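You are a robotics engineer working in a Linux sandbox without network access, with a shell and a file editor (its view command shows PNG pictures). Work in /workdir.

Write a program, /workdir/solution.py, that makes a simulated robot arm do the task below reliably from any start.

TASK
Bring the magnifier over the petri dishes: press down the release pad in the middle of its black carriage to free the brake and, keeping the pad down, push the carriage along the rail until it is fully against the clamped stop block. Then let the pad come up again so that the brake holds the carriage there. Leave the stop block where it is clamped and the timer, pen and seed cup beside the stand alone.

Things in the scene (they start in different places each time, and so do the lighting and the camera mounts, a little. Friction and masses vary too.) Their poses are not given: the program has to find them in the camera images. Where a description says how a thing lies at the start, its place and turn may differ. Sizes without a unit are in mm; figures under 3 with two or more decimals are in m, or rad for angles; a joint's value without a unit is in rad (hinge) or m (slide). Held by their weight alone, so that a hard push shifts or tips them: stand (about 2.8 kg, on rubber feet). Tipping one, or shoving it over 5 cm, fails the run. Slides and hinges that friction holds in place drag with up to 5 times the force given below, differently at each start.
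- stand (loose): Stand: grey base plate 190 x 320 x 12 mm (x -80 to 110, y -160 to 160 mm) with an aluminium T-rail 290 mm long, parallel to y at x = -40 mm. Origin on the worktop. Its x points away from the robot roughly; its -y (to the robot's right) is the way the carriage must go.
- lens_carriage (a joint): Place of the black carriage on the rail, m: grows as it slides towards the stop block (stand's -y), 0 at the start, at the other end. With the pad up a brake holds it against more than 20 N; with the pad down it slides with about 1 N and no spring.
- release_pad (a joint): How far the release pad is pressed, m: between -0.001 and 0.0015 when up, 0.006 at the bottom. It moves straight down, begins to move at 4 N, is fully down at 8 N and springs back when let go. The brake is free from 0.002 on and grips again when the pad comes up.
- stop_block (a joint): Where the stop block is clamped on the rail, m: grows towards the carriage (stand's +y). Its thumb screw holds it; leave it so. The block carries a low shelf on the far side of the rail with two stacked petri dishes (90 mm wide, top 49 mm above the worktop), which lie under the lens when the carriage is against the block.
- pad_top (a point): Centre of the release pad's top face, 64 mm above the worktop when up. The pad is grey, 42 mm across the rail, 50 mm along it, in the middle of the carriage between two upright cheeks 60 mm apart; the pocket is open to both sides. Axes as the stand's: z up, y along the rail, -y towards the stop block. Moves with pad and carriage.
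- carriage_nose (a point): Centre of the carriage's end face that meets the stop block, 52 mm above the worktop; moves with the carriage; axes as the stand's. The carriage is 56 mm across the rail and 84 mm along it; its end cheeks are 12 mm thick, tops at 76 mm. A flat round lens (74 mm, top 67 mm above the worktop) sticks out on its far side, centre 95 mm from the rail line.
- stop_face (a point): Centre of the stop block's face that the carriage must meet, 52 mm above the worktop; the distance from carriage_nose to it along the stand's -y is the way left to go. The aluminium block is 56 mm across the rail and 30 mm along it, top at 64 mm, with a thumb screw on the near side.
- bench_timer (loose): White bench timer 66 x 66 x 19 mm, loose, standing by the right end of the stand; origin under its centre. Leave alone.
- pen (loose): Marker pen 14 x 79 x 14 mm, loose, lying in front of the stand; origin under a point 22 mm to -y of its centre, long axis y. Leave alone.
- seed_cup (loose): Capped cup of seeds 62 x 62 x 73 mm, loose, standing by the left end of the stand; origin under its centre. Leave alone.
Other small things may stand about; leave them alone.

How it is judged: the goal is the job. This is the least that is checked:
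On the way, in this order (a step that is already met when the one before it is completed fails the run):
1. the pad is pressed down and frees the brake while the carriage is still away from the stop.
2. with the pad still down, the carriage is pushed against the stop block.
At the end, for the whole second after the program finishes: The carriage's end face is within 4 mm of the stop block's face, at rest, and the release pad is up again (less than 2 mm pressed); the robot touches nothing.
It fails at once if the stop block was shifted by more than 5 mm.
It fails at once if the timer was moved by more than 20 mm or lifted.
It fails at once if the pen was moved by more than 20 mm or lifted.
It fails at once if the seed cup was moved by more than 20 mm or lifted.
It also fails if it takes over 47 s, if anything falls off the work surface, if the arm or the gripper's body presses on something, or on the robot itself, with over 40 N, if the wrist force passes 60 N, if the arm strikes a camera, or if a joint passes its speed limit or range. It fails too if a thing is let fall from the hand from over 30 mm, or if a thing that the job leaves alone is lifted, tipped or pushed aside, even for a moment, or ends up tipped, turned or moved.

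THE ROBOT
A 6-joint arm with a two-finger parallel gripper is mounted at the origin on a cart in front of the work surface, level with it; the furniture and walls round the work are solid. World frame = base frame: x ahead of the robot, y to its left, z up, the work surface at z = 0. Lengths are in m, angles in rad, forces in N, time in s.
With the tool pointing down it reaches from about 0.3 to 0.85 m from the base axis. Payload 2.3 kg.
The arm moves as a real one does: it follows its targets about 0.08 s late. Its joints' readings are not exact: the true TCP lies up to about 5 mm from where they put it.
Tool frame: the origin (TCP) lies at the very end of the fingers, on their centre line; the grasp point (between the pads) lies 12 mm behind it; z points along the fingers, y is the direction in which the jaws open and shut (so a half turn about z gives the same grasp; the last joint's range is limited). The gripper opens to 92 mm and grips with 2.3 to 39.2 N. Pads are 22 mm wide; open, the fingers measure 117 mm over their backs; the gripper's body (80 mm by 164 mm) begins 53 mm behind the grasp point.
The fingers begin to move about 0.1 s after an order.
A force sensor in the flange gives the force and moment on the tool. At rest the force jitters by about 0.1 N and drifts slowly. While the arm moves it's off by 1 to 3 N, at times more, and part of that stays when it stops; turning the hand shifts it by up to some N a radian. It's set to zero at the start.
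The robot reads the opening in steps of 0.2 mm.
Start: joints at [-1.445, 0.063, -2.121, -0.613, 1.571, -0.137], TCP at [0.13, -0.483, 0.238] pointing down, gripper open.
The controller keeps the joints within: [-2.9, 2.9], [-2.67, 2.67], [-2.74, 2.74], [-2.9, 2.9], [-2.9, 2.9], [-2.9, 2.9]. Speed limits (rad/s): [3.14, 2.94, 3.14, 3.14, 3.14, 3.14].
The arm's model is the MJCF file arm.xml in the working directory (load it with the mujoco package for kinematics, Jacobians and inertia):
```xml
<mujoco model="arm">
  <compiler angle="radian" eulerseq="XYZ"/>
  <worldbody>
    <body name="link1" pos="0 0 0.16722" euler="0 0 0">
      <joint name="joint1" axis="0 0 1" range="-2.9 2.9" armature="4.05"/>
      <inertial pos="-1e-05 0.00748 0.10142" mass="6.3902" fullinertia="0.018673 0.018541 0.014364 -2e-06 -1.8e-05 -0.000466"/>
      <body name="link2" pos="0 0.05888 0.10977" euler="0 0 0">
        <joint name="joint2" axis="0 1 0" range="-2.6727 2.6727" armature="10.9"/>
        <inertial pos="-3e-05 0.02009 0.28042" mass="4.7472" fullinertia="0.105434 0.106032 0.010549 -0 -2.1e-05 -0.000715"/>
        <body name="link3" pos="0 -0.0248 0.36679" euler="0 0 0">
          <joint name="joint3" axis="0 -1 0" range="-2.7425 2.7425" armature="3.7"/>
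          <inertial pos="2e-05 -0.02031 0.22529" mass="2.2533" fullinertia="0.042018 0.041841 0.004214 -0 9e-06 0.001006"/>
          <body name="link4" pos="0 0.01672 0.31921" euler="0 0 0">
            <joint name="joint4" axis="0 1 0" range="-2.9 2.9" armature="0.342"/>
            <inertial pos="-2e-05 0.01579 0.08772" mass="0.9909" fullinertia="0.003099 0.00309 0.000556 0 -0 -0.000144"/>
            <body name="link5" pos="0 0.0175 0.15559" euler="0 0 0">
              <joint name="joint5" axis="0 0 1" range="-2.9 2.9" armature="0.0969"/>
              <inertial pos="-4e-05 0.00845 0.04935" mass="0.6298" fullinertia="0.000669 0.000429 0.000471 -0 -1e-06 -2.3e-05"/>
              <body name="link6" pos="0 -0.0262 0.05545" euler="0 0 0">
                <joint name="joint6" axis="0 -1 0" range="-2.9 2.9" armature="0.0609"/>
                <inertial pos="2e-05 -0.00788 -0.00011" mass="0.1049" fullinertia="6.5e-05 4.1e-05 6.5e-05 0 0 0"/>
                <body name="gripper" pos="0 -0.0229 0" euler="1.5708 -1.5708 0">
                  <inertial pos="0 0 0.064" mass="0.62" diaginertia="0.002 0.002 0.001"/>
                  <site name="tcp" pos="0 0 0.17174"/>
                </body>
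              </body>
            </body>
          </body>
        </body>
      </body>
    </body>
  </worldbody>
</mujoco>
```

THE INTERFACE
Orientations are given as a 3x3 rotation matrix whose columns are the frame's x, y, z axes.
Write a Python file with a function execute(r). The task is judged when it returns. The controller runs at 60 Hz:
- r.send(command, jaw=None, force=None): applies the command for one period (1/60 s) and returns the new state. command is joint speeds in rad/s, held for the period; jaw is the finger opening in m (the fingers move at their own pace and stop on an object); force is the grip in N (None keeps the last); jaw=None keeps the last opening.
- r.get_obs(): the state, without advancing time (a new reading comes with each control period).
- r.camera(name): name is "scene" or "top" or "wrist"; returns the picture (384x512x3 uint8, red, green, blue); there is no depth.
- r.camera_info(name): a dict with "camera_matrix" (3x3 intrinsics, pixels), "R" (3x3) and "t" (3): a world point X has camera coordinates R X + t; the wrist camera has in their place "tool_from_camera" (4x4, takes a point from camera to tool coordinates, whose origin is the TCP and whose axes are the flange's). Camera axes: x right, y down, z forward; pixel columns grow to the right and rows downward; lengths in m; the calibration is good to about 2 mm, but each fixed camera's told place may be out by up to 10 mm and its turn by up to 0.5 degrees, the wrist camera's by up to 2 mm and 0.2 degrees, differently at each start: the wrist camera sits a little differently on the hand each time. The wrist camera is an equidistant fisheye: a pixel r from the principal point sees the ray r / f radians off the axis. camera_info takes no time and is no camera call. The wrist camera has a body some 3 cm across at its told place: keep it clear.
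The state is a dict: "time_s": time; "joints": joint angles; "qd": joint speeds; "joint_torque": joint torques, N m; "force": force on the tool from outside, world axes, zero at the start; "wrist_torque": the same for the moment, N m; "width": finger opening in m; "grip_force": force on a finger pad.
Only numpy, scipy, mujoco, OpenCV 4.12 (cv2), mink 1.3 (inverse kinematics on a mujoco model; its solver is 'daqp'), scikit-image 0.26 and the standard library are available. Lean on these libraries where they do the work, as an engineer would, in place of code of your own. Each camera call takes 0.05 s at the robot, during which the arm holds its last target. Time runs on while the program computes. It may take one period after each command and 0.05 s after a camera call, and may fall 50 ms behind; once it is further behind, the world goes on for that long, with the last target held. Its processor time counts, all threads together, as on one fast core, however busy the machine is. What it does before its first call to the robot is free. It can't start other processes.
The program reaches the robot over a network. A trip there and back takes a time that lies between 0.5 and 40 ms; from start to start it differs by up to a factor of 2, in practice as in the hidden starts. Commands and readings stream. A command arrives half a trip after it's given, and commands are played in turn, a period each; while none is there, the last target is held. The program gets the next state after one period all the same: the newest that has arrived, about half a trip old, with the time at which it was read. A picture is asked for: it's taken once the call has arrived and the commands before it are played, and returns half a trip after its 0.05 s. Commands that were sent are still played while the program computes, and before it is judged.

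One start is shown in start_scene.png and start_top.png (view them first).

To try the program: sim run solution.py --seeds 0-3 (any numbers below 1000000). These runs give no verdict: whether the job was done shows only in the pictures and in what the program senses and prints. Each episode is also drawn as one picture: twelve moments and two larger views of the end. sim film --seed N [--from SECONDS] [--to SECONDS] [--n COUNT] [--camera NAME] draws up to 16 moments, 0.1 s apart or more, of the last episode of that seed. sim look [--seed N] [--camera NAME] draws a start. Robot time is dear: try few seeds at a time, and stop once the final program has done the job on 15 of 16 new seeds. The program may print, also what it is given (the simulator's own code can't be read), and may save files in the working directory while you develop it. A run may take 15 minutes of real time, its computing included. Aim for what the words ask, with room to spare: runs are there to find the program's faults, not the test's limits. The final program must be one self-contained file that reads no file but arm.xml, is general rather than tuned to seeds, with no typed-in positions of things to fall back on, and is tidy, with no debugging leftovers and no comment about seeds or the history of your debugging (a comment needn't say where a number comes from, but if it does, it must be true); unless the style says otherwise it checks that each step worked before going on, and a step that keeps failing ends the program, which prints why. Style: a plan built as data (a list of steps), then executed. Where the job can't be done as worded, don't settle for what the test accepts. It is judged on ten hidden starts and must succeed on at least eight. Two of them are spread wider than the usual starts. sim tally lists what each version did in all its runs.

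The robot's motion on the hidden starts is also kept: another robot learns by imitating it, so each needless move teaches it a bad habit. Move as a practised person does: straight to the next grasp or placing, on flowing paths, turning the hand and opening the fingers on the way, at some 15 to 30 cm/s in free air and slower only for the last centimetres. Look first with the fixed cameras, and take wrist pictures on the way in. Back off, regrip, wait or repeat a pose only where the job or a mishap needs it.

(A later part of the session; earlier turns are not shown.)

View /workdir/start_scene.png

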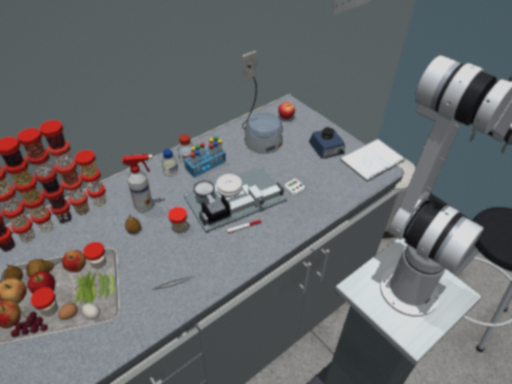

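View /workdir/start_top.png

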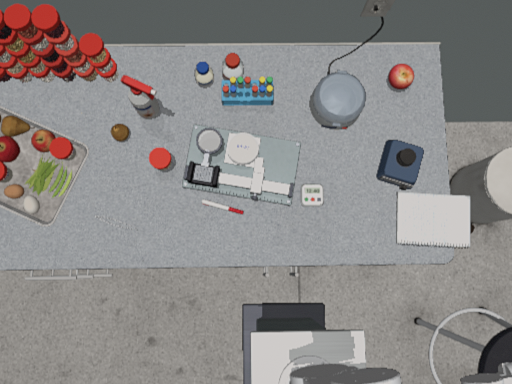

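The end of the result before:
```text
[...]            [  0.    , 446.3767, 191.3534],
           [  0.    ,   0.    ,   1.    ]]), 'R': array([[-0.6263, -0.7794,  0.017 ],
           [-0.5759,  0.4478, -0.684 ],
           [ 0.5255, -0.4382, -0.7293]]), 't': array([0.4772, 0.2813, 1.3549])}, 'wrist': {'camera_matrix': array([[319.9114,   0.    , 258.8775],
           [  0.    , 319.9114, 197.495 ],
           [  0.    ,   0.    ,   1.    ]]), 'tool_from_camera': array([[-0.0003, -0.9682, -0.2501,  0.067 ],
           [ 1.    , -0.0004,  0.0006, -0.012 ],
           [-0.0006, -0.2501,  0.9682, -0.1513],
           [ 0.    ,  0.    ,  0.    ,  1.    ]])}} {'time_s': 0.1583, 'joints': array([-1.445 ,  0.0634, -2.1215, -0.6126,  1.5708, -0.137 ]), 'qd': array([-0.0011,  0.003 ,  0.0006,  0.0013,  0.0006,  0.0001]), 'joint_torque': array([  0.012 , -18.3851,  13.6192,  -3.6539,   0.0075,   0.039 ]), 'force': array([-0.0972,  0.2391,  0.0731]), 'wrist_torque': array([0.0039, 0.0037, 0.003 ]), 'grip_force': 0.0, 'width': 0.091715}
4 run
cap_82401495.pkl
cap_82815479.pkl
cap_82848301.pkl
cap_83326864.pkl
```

```bash
cd /workdir; cat > dev/o.py <<'E'
import pickle,glob,numpy as np,cv2,mujoco
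def ortho(img,info,xs,ys,z):
    X,Y=np.meshgrid(xs,ys,indexing='ij');P=np.stack([X,Y,np.full_like(X,z)],-1)
    c=(P@info['R'].T+info['t'])@info['camera_matrix'].T
    uv=(c[...,:2]/c[...,2:]).astype(np.float32)
    return cv2.remap(img,uv[...,0],uv[...,1],cv2.INTER_CUBIC)
L=[]
for f in sorted(glob.glob('data/cap*')):
    d=pickle.load(open(f,'rb'))
    L.append(ortho(*d['top'],np.arange(.8,.35,-.0007),np.arange(.35,-.2,-.0007),.064)[...,::-1])
cv2.imwrite('/tmp/a.png',np.vstack([np.hstack(L[:2]),np.hstack(L[2:])]))
m=mujoco.MjModel.from_xml_path('arm.xml');D=mujoco.MjData(m);D.qpos[:]=d['obs']['joints'];mujoco.mj_kinematics(m,D);print(D.site_xpos,D.site_xmat.reshape(3,3))
for n in('top','scene'):print(-d[n][1]['R'].T@d[n][1]['t'])
E
python dev/o.py
```

View /tmp/a.png

```text
[[ 0.12984365 -0.48233187  0.23791636]] [[ 2.59779036e-01 -9.65668067e-01 -1.90582175e-04]
 [-9.65666800e-01 -2.59779007e-01  1.58050939e-03]
 [-1.57575670e-03 -2.26544328e-04 -9.99998733e-01]]
[0.36838392 0.1872154  1.47509042]
[-0.25599933  0.82414052  1.16325478]
```

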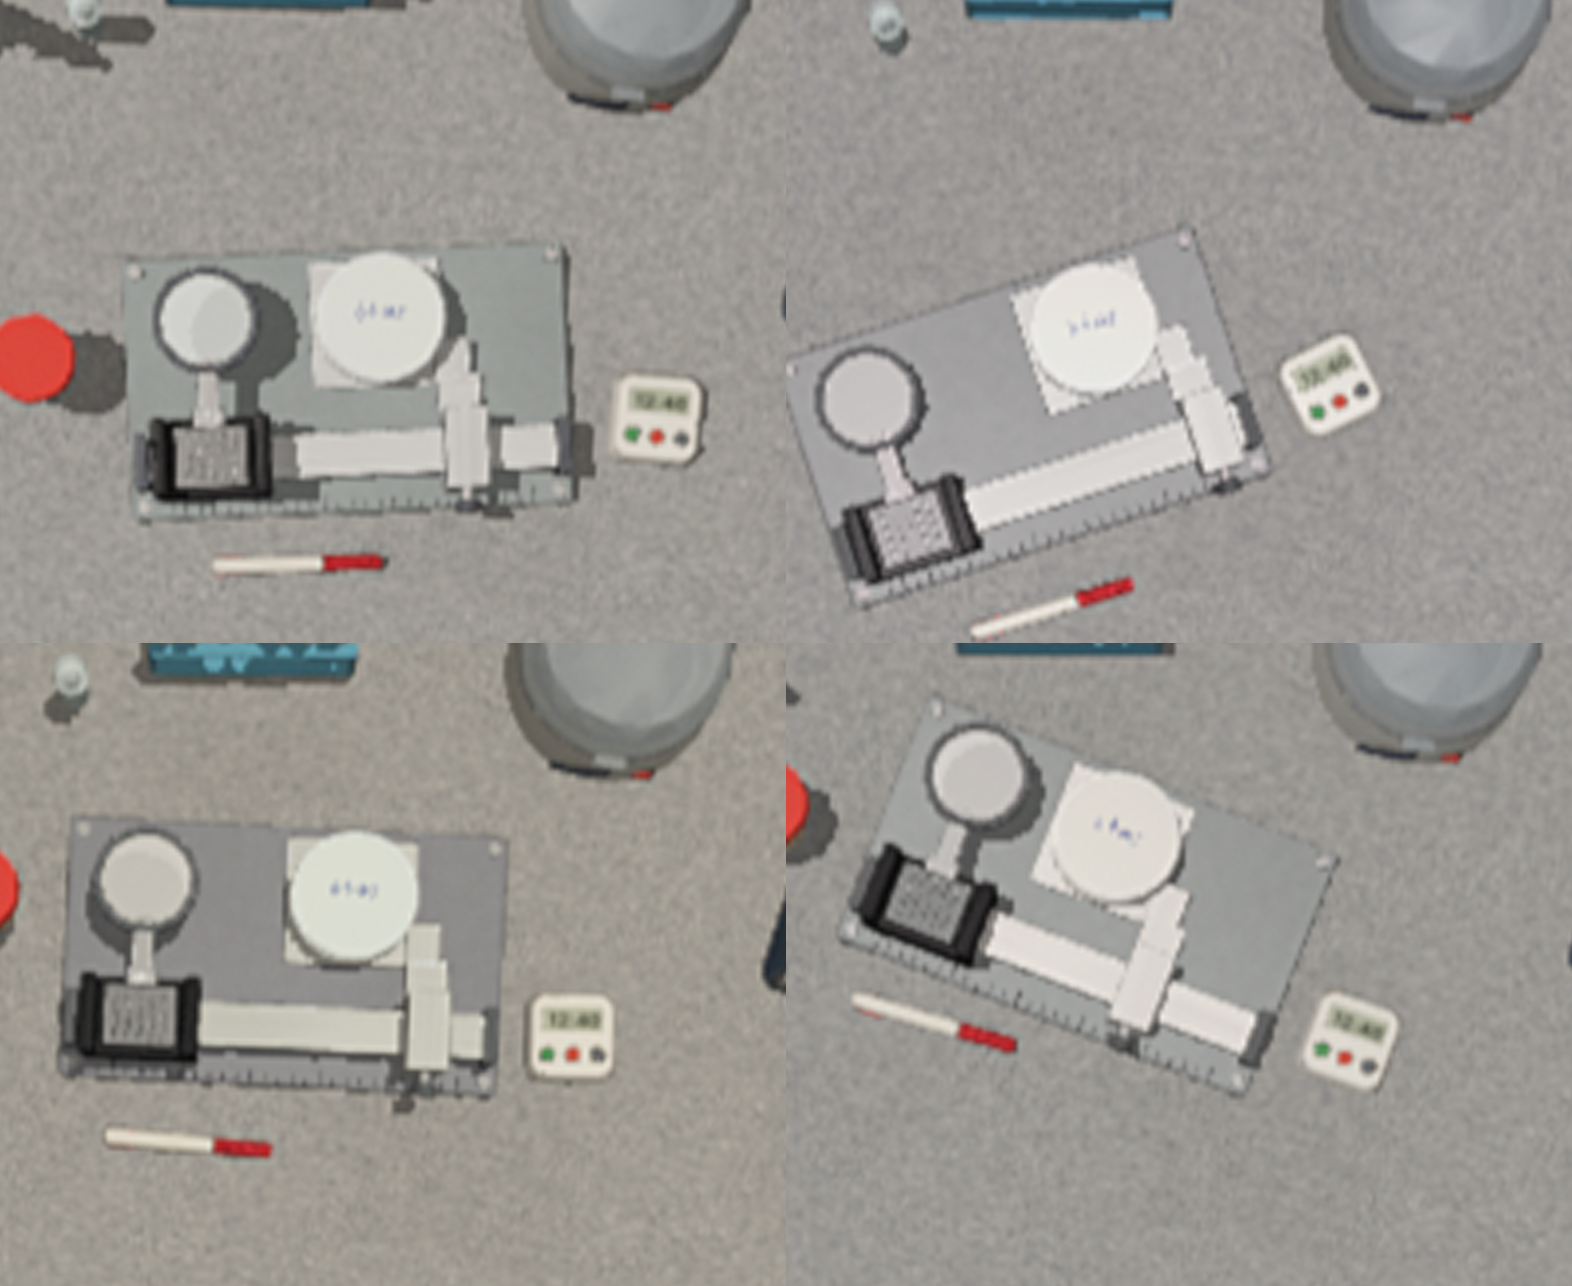

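```bash
cd /workdir; cat > dev/core.py <<'E'
import cv2, mujoco, numpy as np
from scipy.spatial.transform import Rotation
DT=1/60
def rot_z(a):
    c,s=np.cos(a),np.sin(a);return np.array([[c,-s,0],[s,c,0],[0,0,1.]])
def project(info,P):
    c=(P@info['R'].T+info['t'])@info['camera_matrix'].T
    return c[...,:2]/c[...,2:]
def coarse(img,info):
    cell=.004
    xs,ys=np.arange(.15,1.05,cell),np.arange(-.55,.6,cell)
    X,Y=np.meshgrid(xs,ys,indexing='ij')
    uv=project(info,np.stack([X,Y,np.full_like(X,.064)],-1)).astype(np.float32)
    g=cv2.remap(cv2.GaussianBlur(img.max(2).astype(np.float32),(0,0),.6),uv[...,0],uv[...,1],cv2.INTER_LINEAR)
    g=np.log(g+25)
    n=40
    u,v=np.meshgrid(np.arange(-.06,.15,.001),np.arange(-.15,.07,.001),indexing='ij')
    box=lambda a,b,c,d:(u>a)&(u<b)&(v>c)&(v<d)
    T=np.zeros(u.shape,np.float32);rr=np.hypot(u-.095,v)
    T[box(-.016,.016,-.15,-.042)]=.4
    T[box(-.028,.028,-.042,.042)]=-1
    T[box(-.021,.021,-.025,.025)]=0
    T[box(.021,.06,-.008,.008)]=.3
    T[rr<.037]=-.5;T[rr<.032]=.3
    T=cv2.GaussianBlur(T,(0,0),2)
    a,b=np.meshgrid(np.arange(-n,n+1)*cell,np.arange(-n,n+1)*cell,indexing='ij')
    best=[]
    for yaw in np.radians(np.arange(-80,81,4)):
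        c,s=np.cos(yaw),np.sin(yaw)
        t=cv2.remap(T,((-s*a+c*b+.15)/.001).astype(np.float32),((c*a+s*b+.06)/.001).astype(np.float32),cv2.INTER_LINEAR)
        M=cv2.matchTemplate(g,t,cv2.TM_CCOEFF_NORMED)
        _,sc,_,(j,i)=cv2.minMaxLoc(M)
        best.append((sc,xs[i+n],ys[j+n],yaw))
    return max(best),best
class Arm:
    def __init__(s,r):
        s.r=r;s.m=mujoco.MjModel.from_xml_path('arm.xml');s.d=mujoco.MjData(s.m)
        s.obs=r.get_obs();s.q=np.array(s.obs['joints']);s.p,s.R=s.fk(s.q);s.log=[]
    def fk(s,q):
        s.d.qpos[:]=q;mujoco.mj_kinematics(s.m,s.d);return s.d.site_xpos[0].copy(),s.d.site_xmat[0].reshape(3,3).copy()
    def go(s,p,R,jaw=None):
        q=s.q.copy();J=np.zeros((6,6))
        for _ in range(2):
            p0,R0=s.fk(q);mujoco.mj_comPos(s.m,s.d);mujoco.mj_jacSite(s.m,s.d,J[:3],J[3:],0)
            q+=np.linalg.solve(J,np.r_[p-p0,Rotation.from_matrix(R@R0.T).as_rotvec()])
        s.obs=s.r.send((q-s.q)/DT,jaw=jaw);s.q=q;s.p=np.array(p);s.R=R
        s.log.append(np.r_[s.obs['time_s'],s.p,s.fk(s.obs['joints'])[0],s.obs['force'],s.obs['width']])
def hand(yaw): return rot_z(yaw)@np.array([[0,-1,0],[-1,0,0],[0,0,-1.]])
def move(a,p,R,T,jaw=None):
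    p0,R0=a.p,a.R;w=Rotation.from_matrix(R@R0.T).as_rotvec();n=int(T*60)
    for i in range(1,n+1):
        t=i/n;s=t*t*(3-2*t)
        a.go(p0+(p-p0)*s,Rotation.from_rotvec(w*s).as_matrix()@R0,jaw)
E
cat > dev/t.py <<'E'
import sys,glob,pickle,time;sys.path.insert(0,'dev')
from core import *
for f in sorted(glob.glob('data/cap*')):
    d=pickle.load(open(f,'rb'));t=time.process_time();b,B=coarse(*d['top']);print(np.round(b,3),time.process_time()-t, max([x[0] for x in B if np.hypot(x[1]-b[1],x[2]-b[2])>.04]+[0]))
for i in range(1,13):
    b,B=coarse(cv2.imread(f'pics/look_{i}.png'),d['top'][1]);print(i-1,np.round(b,3),max([x[0] for x in B if np.hypot(x[1]-b[1],x[2]-b[2])>.04]+[0]))
E
python dev/t.py
```

```text
[0.672 0.478 0.202 0.07 ] 0.08956890299999998 0.3910873830318451
[0.693 0.43  0.262 0.349] 0.08264661899999992 0.3819916546344757
[ 0.738  0.538  0.254 -0.07 ] 0.08195423400000013 0.3736744523048401
[ 0.708  0.618  0.25  -0.349] 0.06296993000000017 0.3864924907684326
0 [ 0.708  0.618  0.25  -0.349] 0.3864924907684326
1 [0.725 0.574 0.266 0.   ] 0.3711363971233368
2 [0.693 0.494 0.21  0.07 ] 0.39547136425971985
3 [0.702 0.45  0.278 0.349] 0.3822261095046997
4 [ 0.807  0.486  0.262 -0.279] 0.38005903363227844
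5 [ 0.796  0.598  0.282 -0.419] 0.3758051097393036
6 [0.713 0.55  0.29  0.   ] 0.37928804755210876
7 [ 0.796  0.518  0.246 -0.209] 0.3703169822692871
8 [ 0.785  0.502  0.21  -0.209] 0.375516414642334
9 [0.688 0.466 0.218 0.698] 0.38759925961494446
10 [ 0.749  0.53   0.314 -0.209] 0.3800202012062073
11 [ 0.709  0.53   0.214 -0.349] 0.39940017461776733
```

```bash
cd /workdir; (cat dev/core.py; cat <<'E'
import pickle
def execute(r):
    top=(r.camera('top'),r.camera_info('top'))
    (sc,x,y,yaw),_=coarse(*top);a=Arm(r)
    move(a,np.array([x,y,.22]),hand(yaw),3.5,0.)
    shots=[]
    for z in(.17,.12):
        move(a,np.array([x,y,z]),hand(yaw),.5)
        for _ in range(20):a.go(a.p,a.R)
        shots.append((r.camera('wrist'),r.camera_info('wrist'),a.fk(a.obs['joints'])))
    pickle.dump(dict(top=top,shots=shots,c=(x,y,yaw),log=np.array(a.log)),open(f'/workdir/data/hov_{int(top[0].sum())}.pkl','wb'))
    print(int(top[0].sum()),x,y,yaw)
E
) > dev/hov.py; sim run dev/hov.py --seeds 6-11; python -c "
import pickle,glob,cv2,numpy as np
D=[pickle.load(open(f,'rb')) for f in sorted(glob.glob('data/hov*'))]
L=[d['shots'][k][0][...,::-1] for d in D for k in(0,1)]
cv2.imwrite('/tmp/a.png',np.vstack([np.hstack(L[i*4:i*4+4]) for i in range(3)]))"
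```

View /tmp/a.png

```text
seed 6: ran (6.62 s)
  peaks (forces smoothed over 0.04 s; joint_speed as a share of its limit): {'wrist_N': 0.91, 'joint_speed': 0.37}
  printed:
    77609841 0.5260000000000004 0.2660000000000007 0.06981317007977318
seed 7: ran (6.67 s, 0.05 s of it while the program computed)
  peaks (forces smoothed over 0.04 s; joint_speed as a share of its limit): {'wrist_N': 0.84, 'joint_speed': 0.38}
  printed:
    77303687 0.4940000000000003 0.21000000000000063 -0.20943951023931956
seed 8: ran (6.62 s)
  peaks (forces smoothed over 0.04 s; joint_speed as a share of its limit): {'wrist_N': 0.87, 'joint_speed': 0.37}
  printed:
    79076495 0.4940000000000003 0.1860000000000006 -0.20943951023931956
seed 9: ran (6.62 s)
  peaks (forces smoothed over 0.04 s; joint_speed as a share of its limit): {'wrist_N': 0.84, 'joint_speed': 0.33}
  printed:
    81057209 0.4580000000000003 0.22200000000000064 0.6981317007977318
seed 10: ran (6.67 s, 0.05 s of it while the program computed)
  peaks (forces smoothed over 0.04 s; joint_speed as a share of its limit): {'wrist_N': 0.89, 'joint_speed': 0.42}
  printed:
    83334997 0.5140000000000003 0.2860000000000007 -0.20943951023931956
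seed 11: ran (6.68 s, 0.06 s of it while the program computed)
  peaks (forces smoothed over 0.04 s; joint_speed as a share of its limit): {'wrist_N': 0.89, 'joint_speed': 0.38}
  printed:
    83483984 0.5220000000000004 0.20200000000000062 -0.2792526803190927
seed 6 drawn, picture: /workdir/pics/film_10_6.png
seed 7 drawn, picture: /workdir/pics/film_10_7.png
seed 8 drawn, picture: /workdir/pics/film_10_8.png
seed 9 drawn, picture: /workdir/pics/film_10_9.png
seed 10 drawn, picture: /workdir/pics/film_10_10.png
seed 11 drawn, picture: /workdir/pics/film_10_11.png
6 run
```

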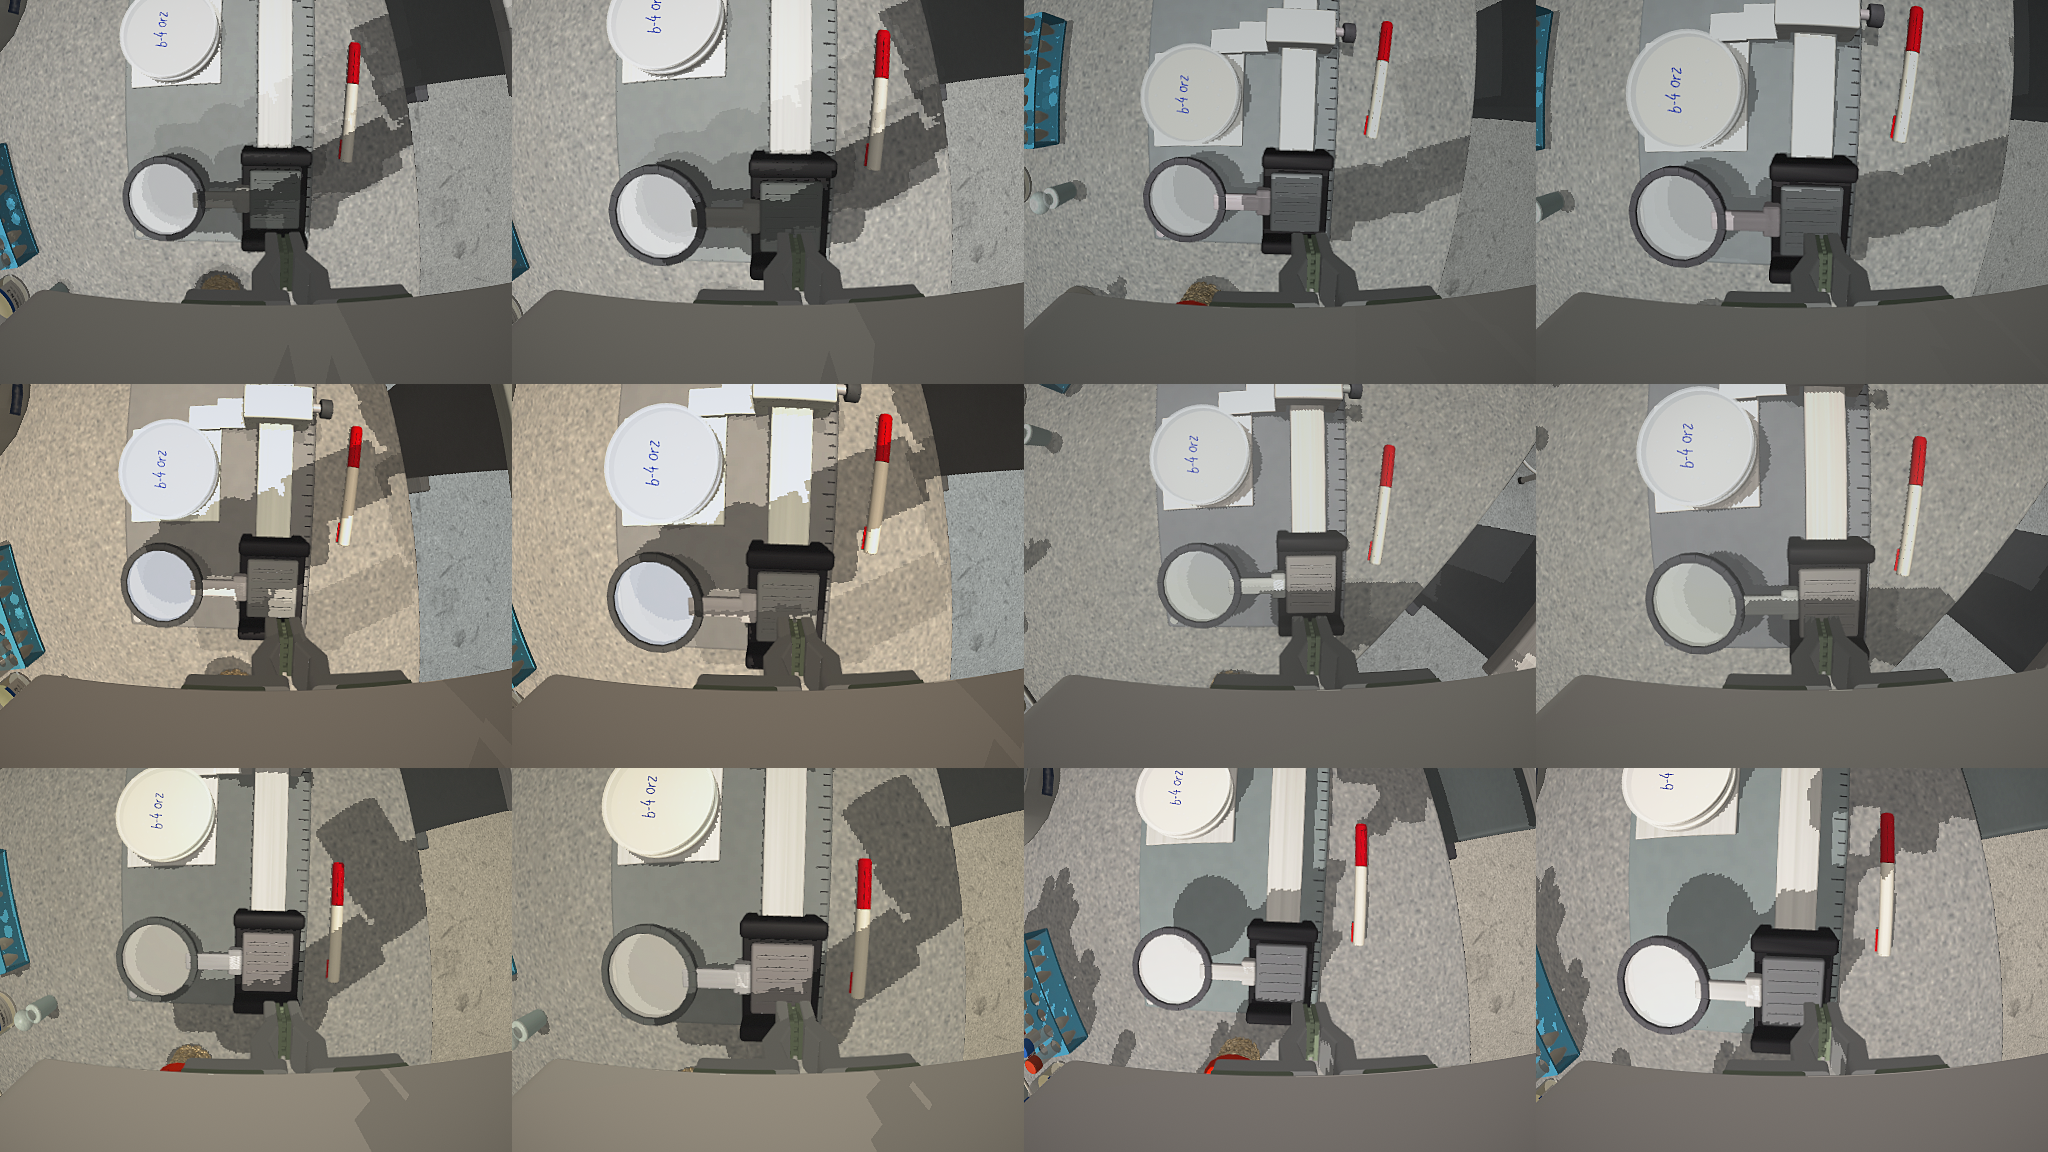

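```bash
cd /workdir; cat > dev/w.py <<'E'
import sys,glob,pickle,time;sys.path.insert(0,'dev')
from core import *
def wproj(info,pose,P):
    p,R=pose;T=info['tool_from_camera'];c=((P-p)@R-T[:3,3])@T[:3,:3]
    r=np.hypot(c[...,0],c[...,1]);th=np.arctan2(r,c[...,2]);K=info['camera_matrix']
    return c[...,:2]*(th/np.maximum(r,1e-9))[...,None]*K[0,0]+K[:2,2]
if __name__=='__main__':
  D=[pickle.load(open(f,'rb')) for f in sorted(glob.glob('data/hov*'))]
  L=[]
  for d,k in((D[1],0),(D[1],1),(D[4],0),(D[4],1)):
    img,info,pose=d['shots'][k];x,y,yaw=d['c']
    V,U=np.meshgrid(np.arange(-.18,.06,.0003),np.arange(.16,-.06,-.0003))
    P=np.stack([U,V,U*0+.067],-1)@rot_z(yaw).T+[x,y,0]
    uv=wproj(info,pose,P).astype(np.float32)
    o=cv2.remap(img,uv[...,0],uv[...,1],cv2.INTER_CUBIC)[...,::-1]
    L.append((255*(o/255)**.7).astype(np.uint8))
  cv2.imwrite('/tmp/a.png',np.vstack([np.hstack(L[:2]),np.hstack(L[2:])]))
  for d in D:
    l=d['log'];print(np.round(l[[50,100,150,209,255,-1]],4))
E
python dev/w.py
```

View /tmp/a.png

View /workdir/pics/film_10_9.png

```text
[[ 9.5000e-01  1.8380e-01 -3.7970e-01  2.3530e-01  1.7600e-01 -3.9550e-01
   2.3680e-01 -4.8830e-01 -4.0660e-01  5.7720e-01  2.0000e-03]
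 [ 1.7833e+00  3.0150e-01 -1.5590e-01  2.2950e-01  2.9040e-01 -1.7780e-01
   2.3190e-01  3.4900e-02 -2.2708e+00  3.4580e-01  4.0000e-04]
 [ 2.6167e+00  4.2390e-01  7.6800e-02  2.2340e-01  4.1290e-01  5.9500e-02
   2.2380e-01  4.8440e-01 -1.0888e+00  2.0710e-01  4.0000e-04]
 [ 3.6000e+00  4.9400e-01  2.1000e-01  2.2000e-01  4.9380e-01  2.0940e-01
   2.2070e-01 -2.8320e-01 -3.5310e-01 -1.5770e-01  4.0000e-04]
 [ 4.3667e+00  4.9400e-01  2.1000e-01  1.7000e-01  4.9440e-01  2.1020e-01
   1.7130e-01  6.5660e-01 -8.3830e-01  1.7320e-01  4.0000e-04]
 [ 5.3250e+00  4.9400e-01  2.1000e-01  1.2000e-01  4.9510e-01  2.1030e-01
   1.2230e-01 -4.2850e-01 -8.1640e-01 -1.2190e-01  4.0000e-04]]
[[ 9.0000e-01  1.8860e-01 -3.7140e-01  2.3530e-01  1.8000e-01 -3.8840e-01
   2.3670e-01  1.8480e-01 -4.3180e-01 -1.8320e-01  2.0000e-03]
 [ 1.7333e+00  3.1660e-01 -1.2950e-01  2.2950e-01  3.0420e-01 -1.5290e-01
   2.3180e-01 -2.1750e-01 -2.7300e-02  5.1640e-01  4.0000e-04]
 [ 2.5667e+00  4.4980e-01  1.2200e-01  2.2340e-01  4.3770e-01  1.0310e-01
   2.2370e-01  1.0902e+00 -4.2830e-01  8.0690e-01  4.0000e-04]
 [ 3.5500e+00  5.2600e-01  2.6600e-01  2.2000e-01  5.2550e-01  2.6550e-01
   2.2080e-01  5.4830e-01 -7.6700e-01 -3.1720e-01  4.0000e-04]
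 [ 4.3167e+00  5.2600e-01  2.6600e-01  1.7000e-01  5.2620e-01  2.6630e-01
   1.7110e-01  2.6670e-01 -4.4090e-01  2.2550e-01  4.0000e-04]
 [ 5.2667e+00  5.2600e-01  2.6600e-01  1.2000e-01  5.2680e-01  2.6650e-01
   1.2220e-01 -2.8700e-02 -7.0290e-01  1.9900e-02  4.0000e-04]]
[[ 9.0000e-01  1.8380e-01 -3.8320e-01  2.3530e-01  1.7610e-01 -3.9850e-01
   2.3680e-01  2.7210e-01  5.0270e-01 -2.9890e-01  2.0000e-03]
 [ 1.7333e+00  3.0150e-01 -1.6730e-01  2.2950e-01  2.9050e-01 -1.8840e-01
   2.3190e-01 -4.7150e-01  6.5340e-01 -4.2660e-01  4.0000e-04]
 [ 2.5667e+00  4.2390e-01  5.7400e-02  2.2340e-01  4.1300e-01  4.0700e-02
   2.2380e-01 -9.8740e-01  7.7400e-01 -1.1631e+00  4.0000e-04]
 [ 3.5500e+00  4.9400e-01  1.8600e-01  2.2000e-01  4.9380e-01  1.8530e-01
   2.2060e-01 -1.1105e+00  1.7097e+00  3.6000e-03  4.0000e-04]
 [ 4.3167e+00  4.9400e-01  1.8600e-01  1.7000e-01  4.9440e-01  1.8610e-01
   1.7130e-01 -9.6350e-01  1.5742e+00  1.9580e-01  4.0000e-04]
 [ 5.2750e+00  4.9400e-01  1.8600e-01  1.2000e-01  4.9520e-01  1.8630e-01
   1.2230e-01 -1.1612e+00  1.7254e+00  7.0000e-03  4.0000e-04]]
[[ 9.0000e-01  1.7850e-01 -3.7790e-01  2.3530e-01  1.7150e-01 -3.9400e-01
   2.3670e-01  7.8500e-02 -3.0360e-01  6.3190e-01  2.0000e-03]
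 [ 1.7333e+00  2.8460e-01 -1.5030e-01  2.2950e-01  2.7460e-01 -1.7270e-01
   2.3190e-01  1.3280e-01 -7.3480e-01 -5.9340e-01  4.0000e-04]
 [ 2.5667e+00  3.9480e-01  8.6500e-02  2.2340e-01  3.8470e-01  6.8700e-02
   2.2370e-01  1.1200e-02  3.7700e-01  2.2360e-01  4.0000e-04]
 [ 3.5500e+00  4.5800e-01  2.2200e-01  2.2000e-01  4.5790e-01  2.2120e-01
   2.2070e-01  1.6110e-01  4.2580e-01 -4.4420e-01  4.0000e-04]
 [ 4.3167e+00  4.5800e-01  2.2200e-01  1.7000e-01  4.5850e-01  2.2210e-01
   1.7140e-01 -8.3900e-02  8.9990e-01 -5.8000e-03  4.0000e-04]
 [ 5.2750e+00  4.5800e-01  2.2200e-01  1.2000e-01  4.5920e-01  2.2240e-01
   1.2240e-01 -6.9400e-02  9.0970e-01 -1.5200e-01  4.0000e-04]]
[[ 9.5000e-01  1.8680e-01 -3.6840e-01  2.3530e-01  1.7840e-01 -3.8580e-01
   2.3670e-01  1.0000e-01 -4.4420e-01 -9.1840e-01  2.0000e-03]
 [ 1.7833e+00  3.1100e-01 -1.2010e-01  2.2950e-01  2.9900e-01 -1.4420e-01
   2.3190e-01 -4.5500e-01  1.8840e-01  8.7140e-01  4.0000e-04]
 [ 2.6167e+00  4.4010e-01  1.3810e-01  2.2340e-01  4.2830e-01  1.1860e-01
   2.2360e-01  7.8910e-01 -2.2680e-01 -5.2200e-02  4.0000e-04]
 [ 3.6000e+00  5.1400e-01  2.8600e-01  2.2000e-01  5.1350e-01  2.8540e-01
   2.2080e-01  2.5580e-01  7.5570e-01 -9.5100e-02  4.0000e-04]
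 [ 4.3667e+00  5.1400e-01  2.8600e-01  1.7000e-01  5.1420e-01  2.8630e-01
   1.7120e-01  2.2000e-03  5.0800e-01 -3.2670e-01  4.0000e-04]
 [ 5.3250e+00  5.1400e-01  2.8600e-01  1.2000e-01  5.1480e-01  2.8650e-01
   1.2220e-01  4.0140e-01  5.6960e-01 -5.3320e-01  4.0000e-04]]
[[ 9.5830e-01  1.8800e-01 -3.8090e-01  2.3530e-01  1.7960e-01 -3.9650e-01
   2.3680e-01  4.0500e-02 -1.0659e+00 -1.3900e-01  2.0000e-03]
 [ 1.7917e+00  3.1470e-01 -1.5970e-01  2.2950e-01  3.0270e-01 -1.8120e-01
   2.3180e-01  2.1190e-01 -5.7010e-01  1.0735e+00  4.0000e-04]
 [ 2.6250e+00  4.4650e-01  7.0300e-02  2.2340e-01  4.3480e-01  5.3200e-02
   2.2380e-01 -1.6190e+00 -6.4150e-01  5.1930e-01  4.0000e-04]
 [ 3.6083e+00  5.2200e-01  2.0200e-01  2.2000e-01  5.2170e-01  2.0140e-01
   2.2070e-01 -7.2020e-01 -3.1940e-01  2.7290e-01  4.0000e-04]
 [ 4.3750e+00  5.2200e-01  2.0200e-01  1.7000e-01  5.2230e-01  2.0220e-01
   1.7120e-01 -2.9850e-01 -2.7280e-01  1.7570e-01  4.0000e-04]
 [ 5.3333e+00  5.2200e-01  2.0200e-01  1.2000e-01  5.2310e-01  2.0230e-01
   1.2240e-01 -9.1810e-01  2.1980e-01 -1.7190e-01  4.0000e-04]]
```

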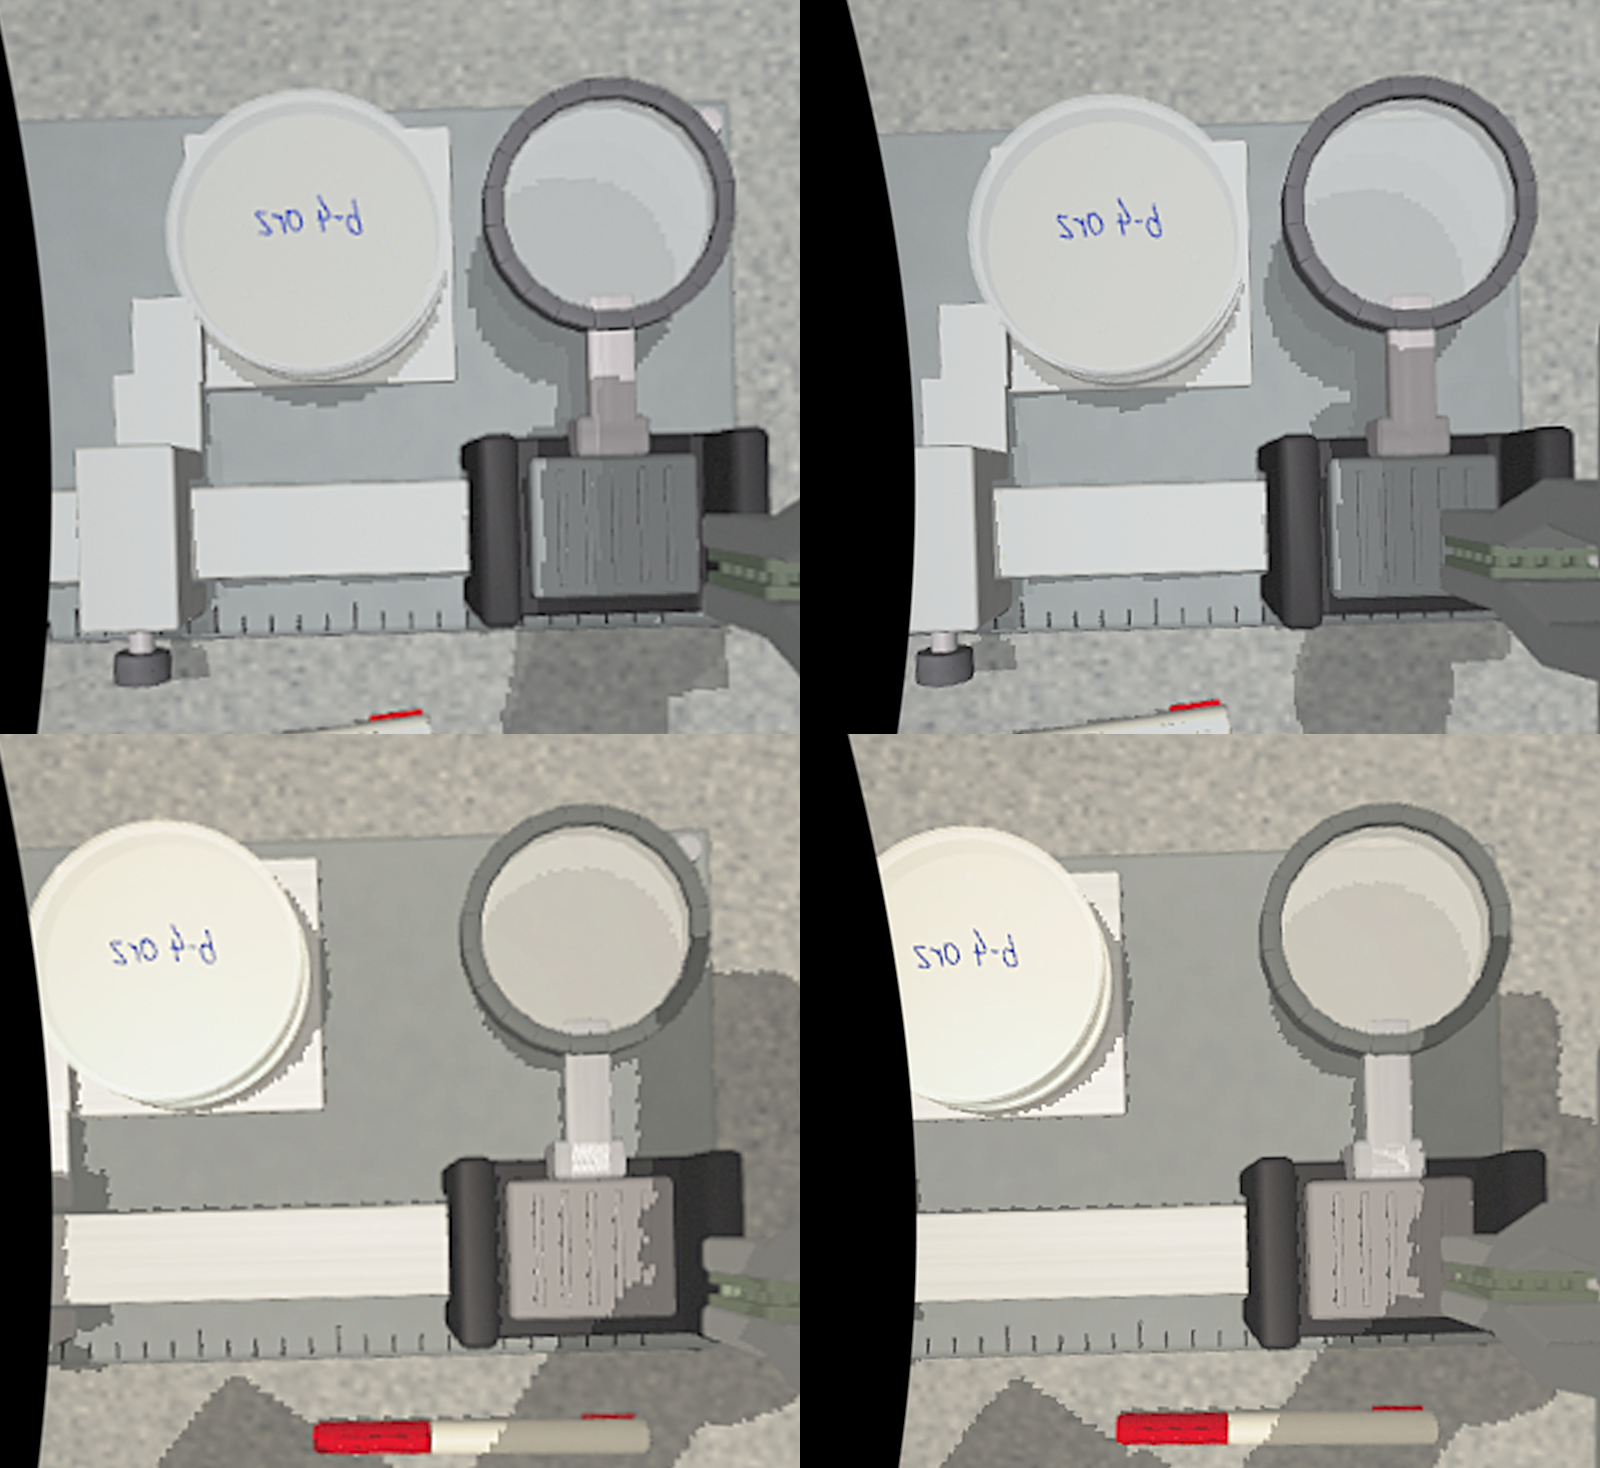

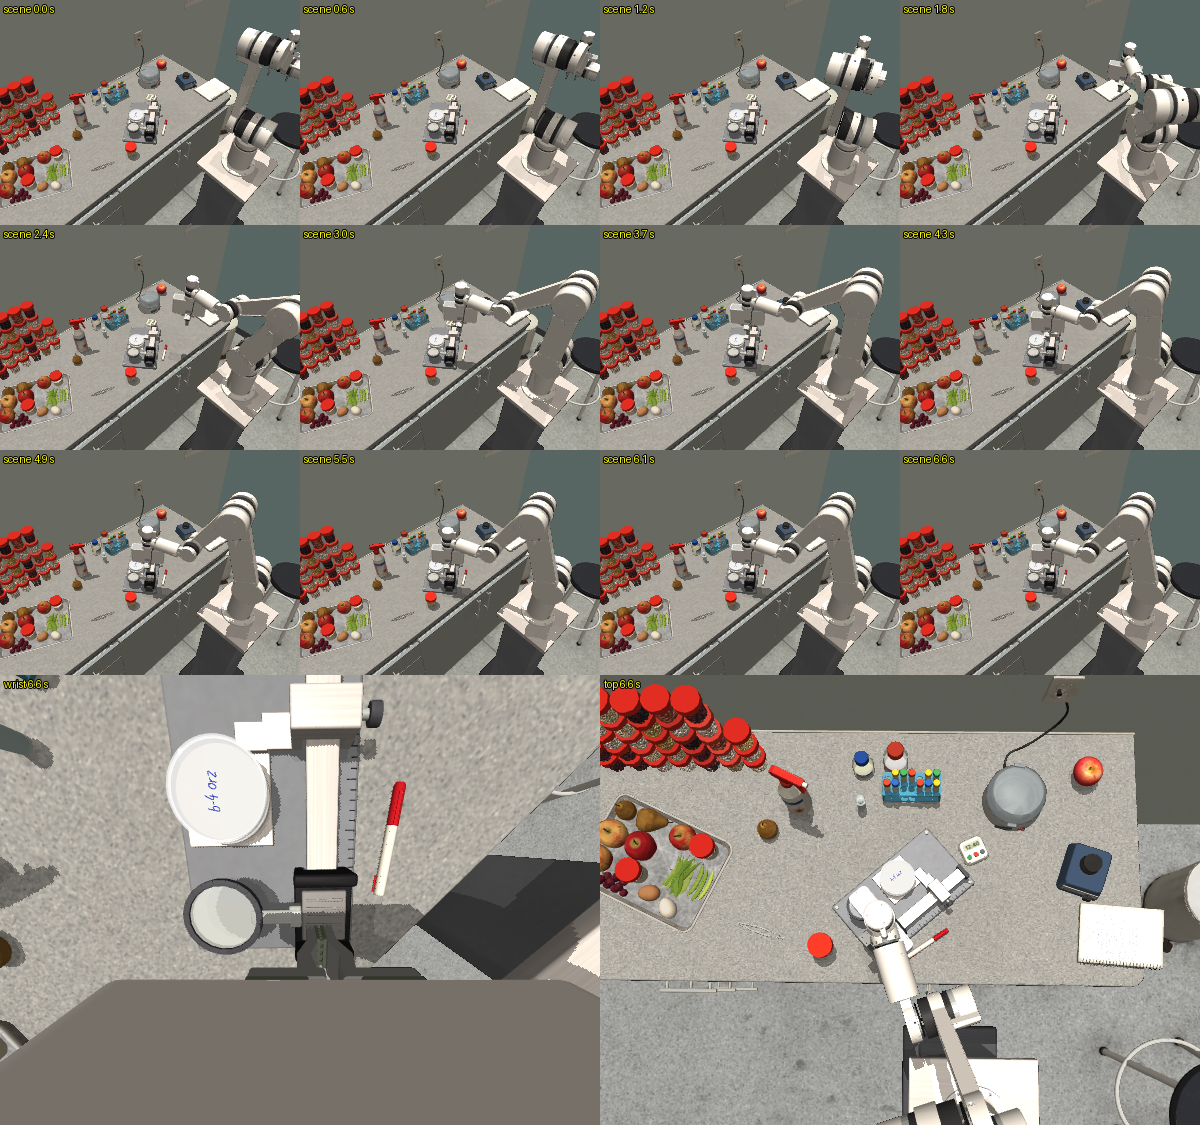

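```bash
cd /workdir; cat > dev/vision.py <<'E'
"""Slide the magnifier carriage against its stop block.

The top camera finds the stand and a wrist picture on the way in refines it. The shut
fingers press the release pad, take the carriage along the rail until the stop is felt,
and lift off. A last wrist picture checks that the gap is closed.
"""
from dataclasses import dataclass, replace
from typing import Callable, NamedTuple

import cv2
import mujoco
import numpy as np
from scipy.interpolate import BPoly, CubicHermiteSpline
from scipy.optimize import least_squares
from scipy.spatial.transform import Rotation

DT = 1 / 60
UP = np.array([0.0, 0.0, 1.0])

# Shapes in the carriage frame: the stand's axes, origin on the worktop under the pad (m).
PAD_TOP = 0.064
NOSE = 0.042
HALF_WIDTH = 0.028
RAIL_HALF_WIDTH, RAIL_TOP = 0.015, 0.040
LENS_X, LENS_TOP, LENS_RADIUS, GLASS_RADIUS = 0.095, 0.067, 0.037, 0.0315
BLOCK_LENGTH, BLOCK_TOP = 0.030, 0.064
DISH_RADIUS, DISH_TOP, SHELF_TOP = 0.045, 0.049, 0.021
LONGEST_GAP = 0.19


class StepFailed(Exception):
    """A step's check did not pass."""


def require(condition, why):
    if not condition:
        raise StepFailed(why)


def turn_z(angle):
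    return Rotation.from_euler("z", angle).as_matrix()


def unit(vector):
    return vector / np.linalg.norm(vector)


# ---------------------------------------------------------------- seeing

@dataclass(frozen=True)
class Carriage:
    """Pose of the carriage frame, and the way left to the stop block."""
    origin: np.ndarray
    yaw: float
    gap: float = 0.0

    def to_world(self, points):
        return points @ turn_z(self.yaw).T + self.origin

    @property
    def pad(self):
        return self.origin + PAD_TOP * UP

    @property
    def ahead(self):
        return -turn_z(self.yaw)[:, 1]

    @property
    def across(self):
        return turn_z(self.yaw)[:, 0]

    @property
    def hand(self):
        """Tool pointing down, its camera on the stop block's side."""
        return np.column_stack([self.ahead, -self.across, -UP])


class View:
    """A picture that is read at world points. Log brightness makes contrast independent of the light."""

    def __init__(self, image, info, tool_pose=None):
        grey = cv2.cvtColor(image, cv2.COLOR_RGB2GRAY).astype(np.float32)
        self.brightness = np.log(cv2.GaussianBlur(grey, (0, 0), 0.6) + 25)
        self.intrinsics = np.asarray(info["camera_matrix"])
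        self.fisheye = tool_pose is not None
        if self.fisheye:
            position, rotation = tool_pose
            mount = np.asarray(info["tool_from_camera"])
            self.rotation = (rotation @ mount[:3, :3]).T
            self.centre = position + rotation @ mount[:3, 3]
        else:
            self.rotation = np.asarray(info["R"])
            self.centre = -self.rotation.T @ np.asarray(info["t"])

    def project(self, points):
        rays = (points - self.centre) @ self.rotation.T
        plane = rays[..., :2] / rays[..., 2:]
        if self.fisheye:
            radius = np.linalg.norm(plane, axis=-1, keepdims=True) + 1e-12
            plane = plane * np.arctan(radius) / radius
        return plane * np.diag(self.intrinsics)[:2] + self.intrinsics[:2, 2]

    def read(self, points):
        """Brightness at a 2-D array of world points."""
        pixels = self.project(points).astype(np.float32)
        return cv2.remap(self.brightness, pixels, None, cv2.INTER_LINEAR, borderMode=cv2.BORDER_REPLICATE)

    def contrast(self, points, normals):
        """Edge strength, -1 to 1: positive where it is brighter on the side the normal points to."""
        pixel_size = self.centre[2] / self.intrinsics[0, 0]
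        step = normals * pixel_size
        return np.tanh((self.read(points + step) - self.read(points - step)) / 0.4)


def line_edge(start, end, height, bright_side):
    """Rows of (point, normal towards the bright side) along a straight edge."""
    count = max(3, round(np.linalg.norm(np.subtract(end, start)) / 0.003))
    return np.column_stack([np.linspace(start, end, count), np.tile([height, *bright_side, 0.0], (count, 1))])


def disc_edge(centre, radius, height, degrees):
    """The same along the rim of a bright disc."""
    outward = np.column_stack([np.cos(np.radians(degrees)), np.sin(np.radians(degrees)), np.zeros(len(degrees))])
    return np.hstack([[*centre, height] + radius * outward, -outward])


def carriage_edges(gap):
    """The lens glass, the sides of the black front cheek and the free length of the rail."""
    edges = [disc_edge((LENS_X, 0), GLASS_RADIUS, LENS_TOP - 0.001, np.arange(-160, 161, 5))]
    for side in (-1, 1):
        x = side * HALF_WIDTH
        edges.append(line_edge((x, -0.039), (x, -0.031), 0.072, (side, 0)))
        if gap > 0.03:
            x = side * RAIL_HALF_WIDTH
            edges.append(line_edge((x, -NOSE - 0.008), (x, -NOSE - gap + 0.008), RAIL_TOP, (-side, 0)))
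    return np.vstack(edges)


def stop_edges():
    """The stop block, its shelf and the dishes, as they lie when the gap is closed."""
    edges = [disc_edge((LENS_X, 0), DISH_RADIUS, DISH_TOP, np.r_[-120:-59:6, 60:121:6])]
    for side in (-1, 1):
        for y, bright in ((-NOSE, -1), (-NOSE - BLOCK_LENGTH, 1)):
            edges.append(line_edge((side * 0.018, y), (side * 0.026, y), BLOCK_TOP, (0, bright)))
        inner, outer = LENS_X + side * 0.024, LENS_X + side * 0.042
        edges.append(line_edge((inner, DISH_RADIUS), (outer, DISH_RADIUS), SHELF_TOP, (0, -1)))
    return np.vstack(edges)


def carriage_pattern(points):
    """Rough brightness of carriage, lens and rail seen from above, relative to the base plate."""
    x, y = np.abs(points[..., 0]), points[..., 1]
    from_lens = np.hypot(points[..., 0] - LENS_X, y)
    return np.select(
        [from_lens < GLASS_RADIUS, from_lens < LENS_RADIUS, (x < 0.021) & (np.abs(y) < 0.025),
         (x < HALF_WIDTH) & (np.abs(y) < NOSE), (x < RAIL_HALF_WIDTH) & (y < 0)],
        [0.3, -0.5, 0.0, -1.0, 0.4]).astype(np.float32)


def level_grid(xs, ys):
    return np.stack(np.meshgrid(xs, ys, [PAD_TOP], indexing="ij"), axis=-1)[:, :, 0]


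def match_carriage(view, centre, spread, yaws, cell):
    """Best match of the carriage pattern within `spread` of `centre`: (score, carriage)."""
    xs, ys = np.arange(-0.048, 0.144, cell), np.arange(-0.12, 0.056, cell)
    pattern = cv2.GaussianBlur(carriage_pattern(level_grid(xs, ys)), (0, 0), 0.6)
    margin = round(spread / cell)
    field = level_grid(xs[0] + cell * np.arange(-margin, len(xs) + margin),
                       ys[0] + cell * np.arange(-margin, len(ys) + margin))
    matches = []
    for yaw in yaws:
        frame = Carriage(centre, yaw)
        scores = cv2.matchTemplate(view.read(frame.to_world(field)), pattern, cv2.TM_CCOEFF_NORMED)
        _, score, _, (column, row) = cv2.minMaxLoc(scores)
        shift = cell * np.array([row - margin, column - margin, 0])
        matches.append((score, Carriage(frame.to_world(shift), yaw)))
    return max(matches, key=lambda match: match[0])


def fit_carriage(view, guess, searches):
    """Pull the edge model onto the picture's edges: (share of edges found, carriage)."""
    edges = carriage_edges(guess.gap)
    carriage = guess
    for search in searches:
        points, normals = carriage.to_world(edges[:, :3]), edges[:, 3:] @ turn_z(carriage.yaw).T
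        offsets = np.linspace(-search, search, 25)
        strength = view.contrast(points[:, None] + offsets[:, None] * normals[:, None], normals[:, None])
        peak = strength.max(axis=1, keepdims=True)
        weights = np.maximum(strength - 0.8 * peak, 0) + 1e-9
        error = weights @ offsets / weights.sum(axis=1)
        found = peak[:, 0] > 0.2
        require(found.mean() > 0.3, "the carriage's edges are not in the picture")
        # Unknowns: the shift in x and y and the turn, scaled to a 0.1 m lever.
        swing = np.cross(UP, points - carriage.origin) / 0.1
        effect = np.column_stack([normals[:, :2], np.sum(swing * normals, axis=1)])
        fit = least_squares(lambda change: effect[found] @ change - error[found], np.zeros(3),
                            jac=lambda _: effect[found], loss="soft_l1", f_scale=0.0005, x_scale=0.001, max_nfev=8)
        carriage = replace(carriage, origin=carriage.origin + [*fit.x[:2], 0], yaw=carriage.yaw + fit.x[2] / 0.1)
    return np.sum(np.abs(fit.fun) < 0.002) / len(edges), carriage


def measure_gap(view, carriage, shortest, longest):
    """Slide the stop's edge model along the rail to its best fit: (score, gap)."""
    edges = stop_edges()
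    gaps = np.arange(shortest, longest, 0.0005)
    points = carriage.to_world(edges[:, :3]) + gaps[:, None, None] * carriage.ahead
    scores = view.contrast(points, edges[:, 3:] @ turn_z(carriage.yaw).T).mean(axis=1)
    return scores.max(), gaps[scores.argmax()]

E
cat > dev/t.py <<'E'
import sys,glob,pickle,time;sys.path.insert(0,'dev')
from vision import *
np.set_printoptions(precision=4,suppress=True)
def top(img,info):
    v=View(img,info);t=time.process_time()
    s,c=match_carriage(v,np.array([.55,.1,0]),.4,np.radians(np.arange(-80,81,5)),.004)
    q,c=fit_carriage(v,replace(c,gap=.07),(.008,.005))
    g,gap=measure_gap(v,c,.02,LONGEST_GAP)
    q,c=fit_carriage(v,replace(c,gap=gap),(.006,.005))
    g,gap=measure_gap(v,c,.02,LONGEST_GAP);c=replace(c,gap=gap)
    print('top  %.2f %.2f %.2f'%(s,q,g),c.origin,'%.2f %.4f  t%.3f'%(np.degrees(c.yaw),gap,time.process_time()-t));return c
for f in sorted(glob.glob('data/hov*')):
    d=pickle.load(open(f,'rb'));c=top(*d['top'])
    for sh in d['shots']:
        t=time.process_time();v=View(*sh);s,w=match_carriage(v,c.origin,.04,[c.yaw],.002)
        q,w=fit_carriage(v,replace(w,gap=min(c.gap,.11)),(.005,.003,.002));t=time.process_time()-t
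        g,gap=measure_gap(v,w,c.gap-.015,c.gap+.015)
        print('  wr %.2f %.2f %.2f'%(s,q,g),w.origin,'%.2f %.4f t%.3f'%(np.degrees(w.yaw),gap,t))
for f in sorted(glob.glob('data/cap*')):
    d=pickle.load(open(f,'rb'));c=top(*d['top'])
    try:c=top(*d['scene'])
    except StepFailed as e:print(e)
E
python dev/t.py
```

```text
top  0.84 0.99 0.35 [0.4936 0.2097 0.    ] -11.46 0.1465  t0.333
  wr 0.74 1.00 0.25 [0.4952 0.2132 0.    ] -12.87 0.1470 t0.018
  wr 0.70 1.00 0.26 [0.4956 0.2135 0.    ] -13.05 0.1470 t0.015
top  0.77 0.97 0.27 [0.5255 0.2638 0.    ] 3.73 0.0880  t0.318
  wr 0.76 1.00 0.33 [0.5293 0.2731 0.    ] 1.58 0.0925 t0.018
  wr 0.72 1.00 0.19 [0.5296 0.2738 0.    ] 1.28 0.0935 t0.016
top  0.84 0.98 0.36 [0.4936 0.1849 0.    ] -13.08 0.0975  t0.346
  wr 0.70 1.00 0.35 [0.4986 0.1932 0.    ] -14.20 0.1010 t0.017
  wr 0.68 1.00 0.26 [0.499  0.1935 0.    ] -14.37 0.1015 t0.015
top  0.81 0.98 0.40 [0.4585 0.2201 0.    ] 41.23 0.1120  t0.348
  wr 0.72 1.00 0.24 [0.4488 0.2183 0.    ] 40.37 0.1120 t0.015
  wr 0.69 1.00 0.21 [0.4486 0.2189 0.    ] 40.25 0.1120 t0.021
top  0.81 0.98 0.53 [0.5146 0.2846 0.    ] -13.09 0.1290  t0.328
  wr 0.74 1.00 0.26 [0.5199 0.2834 0.    ] -13.77 0.1285 t0.016
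  wr 0.71 1.00 0.27 [0.52   0.2837 0.    ] -13.88 0.1285 t0.017
top  0.81 0.96 0.53 [0.523  0.2006 0.    ] -17.94 0.1585  t0.329
  wr 0.77 0.99 0.21 [0.5392 0.2056 0.    ] -18.70 0.1585 t0.019
  wr 0.74 1.00 0.19 [0.5396 0.2058 0.    ] -18.83 0.1585 t0.022
top  0.75 0.98 0.48 [0.4807 0.2012 0.    ] 2.54 0.1215  t0.316
top  0.62 0.82 0.25 [0.4598 0.2165 0.    ] 3.23 0.1200  t0.290
top  0.86 0.99 0.45 [0.4301 0.262  0.    ] 18.44 0.1650  t0.294
top  0.68 0.90 0.26 [0.433  0.2733 0.    ] 19.04 0.1665  t0.331
top  0.84 0.98 0.55 [0.5386 0.2522 0.    ] -2.46 0.1450  t0.334
top  0.61 0.74 0.27 [0.5459 0.2476 0.    ] -2.12 0.1470  t0.325
top  0.82 0.96 0.52 [0.6179 0.2498 0.    ] -21.16 0.1030  t0.338
top  0.56 0.81 0.27 [0.596  0.2511 0.    ] -20.20 0.1015  t0.310
```

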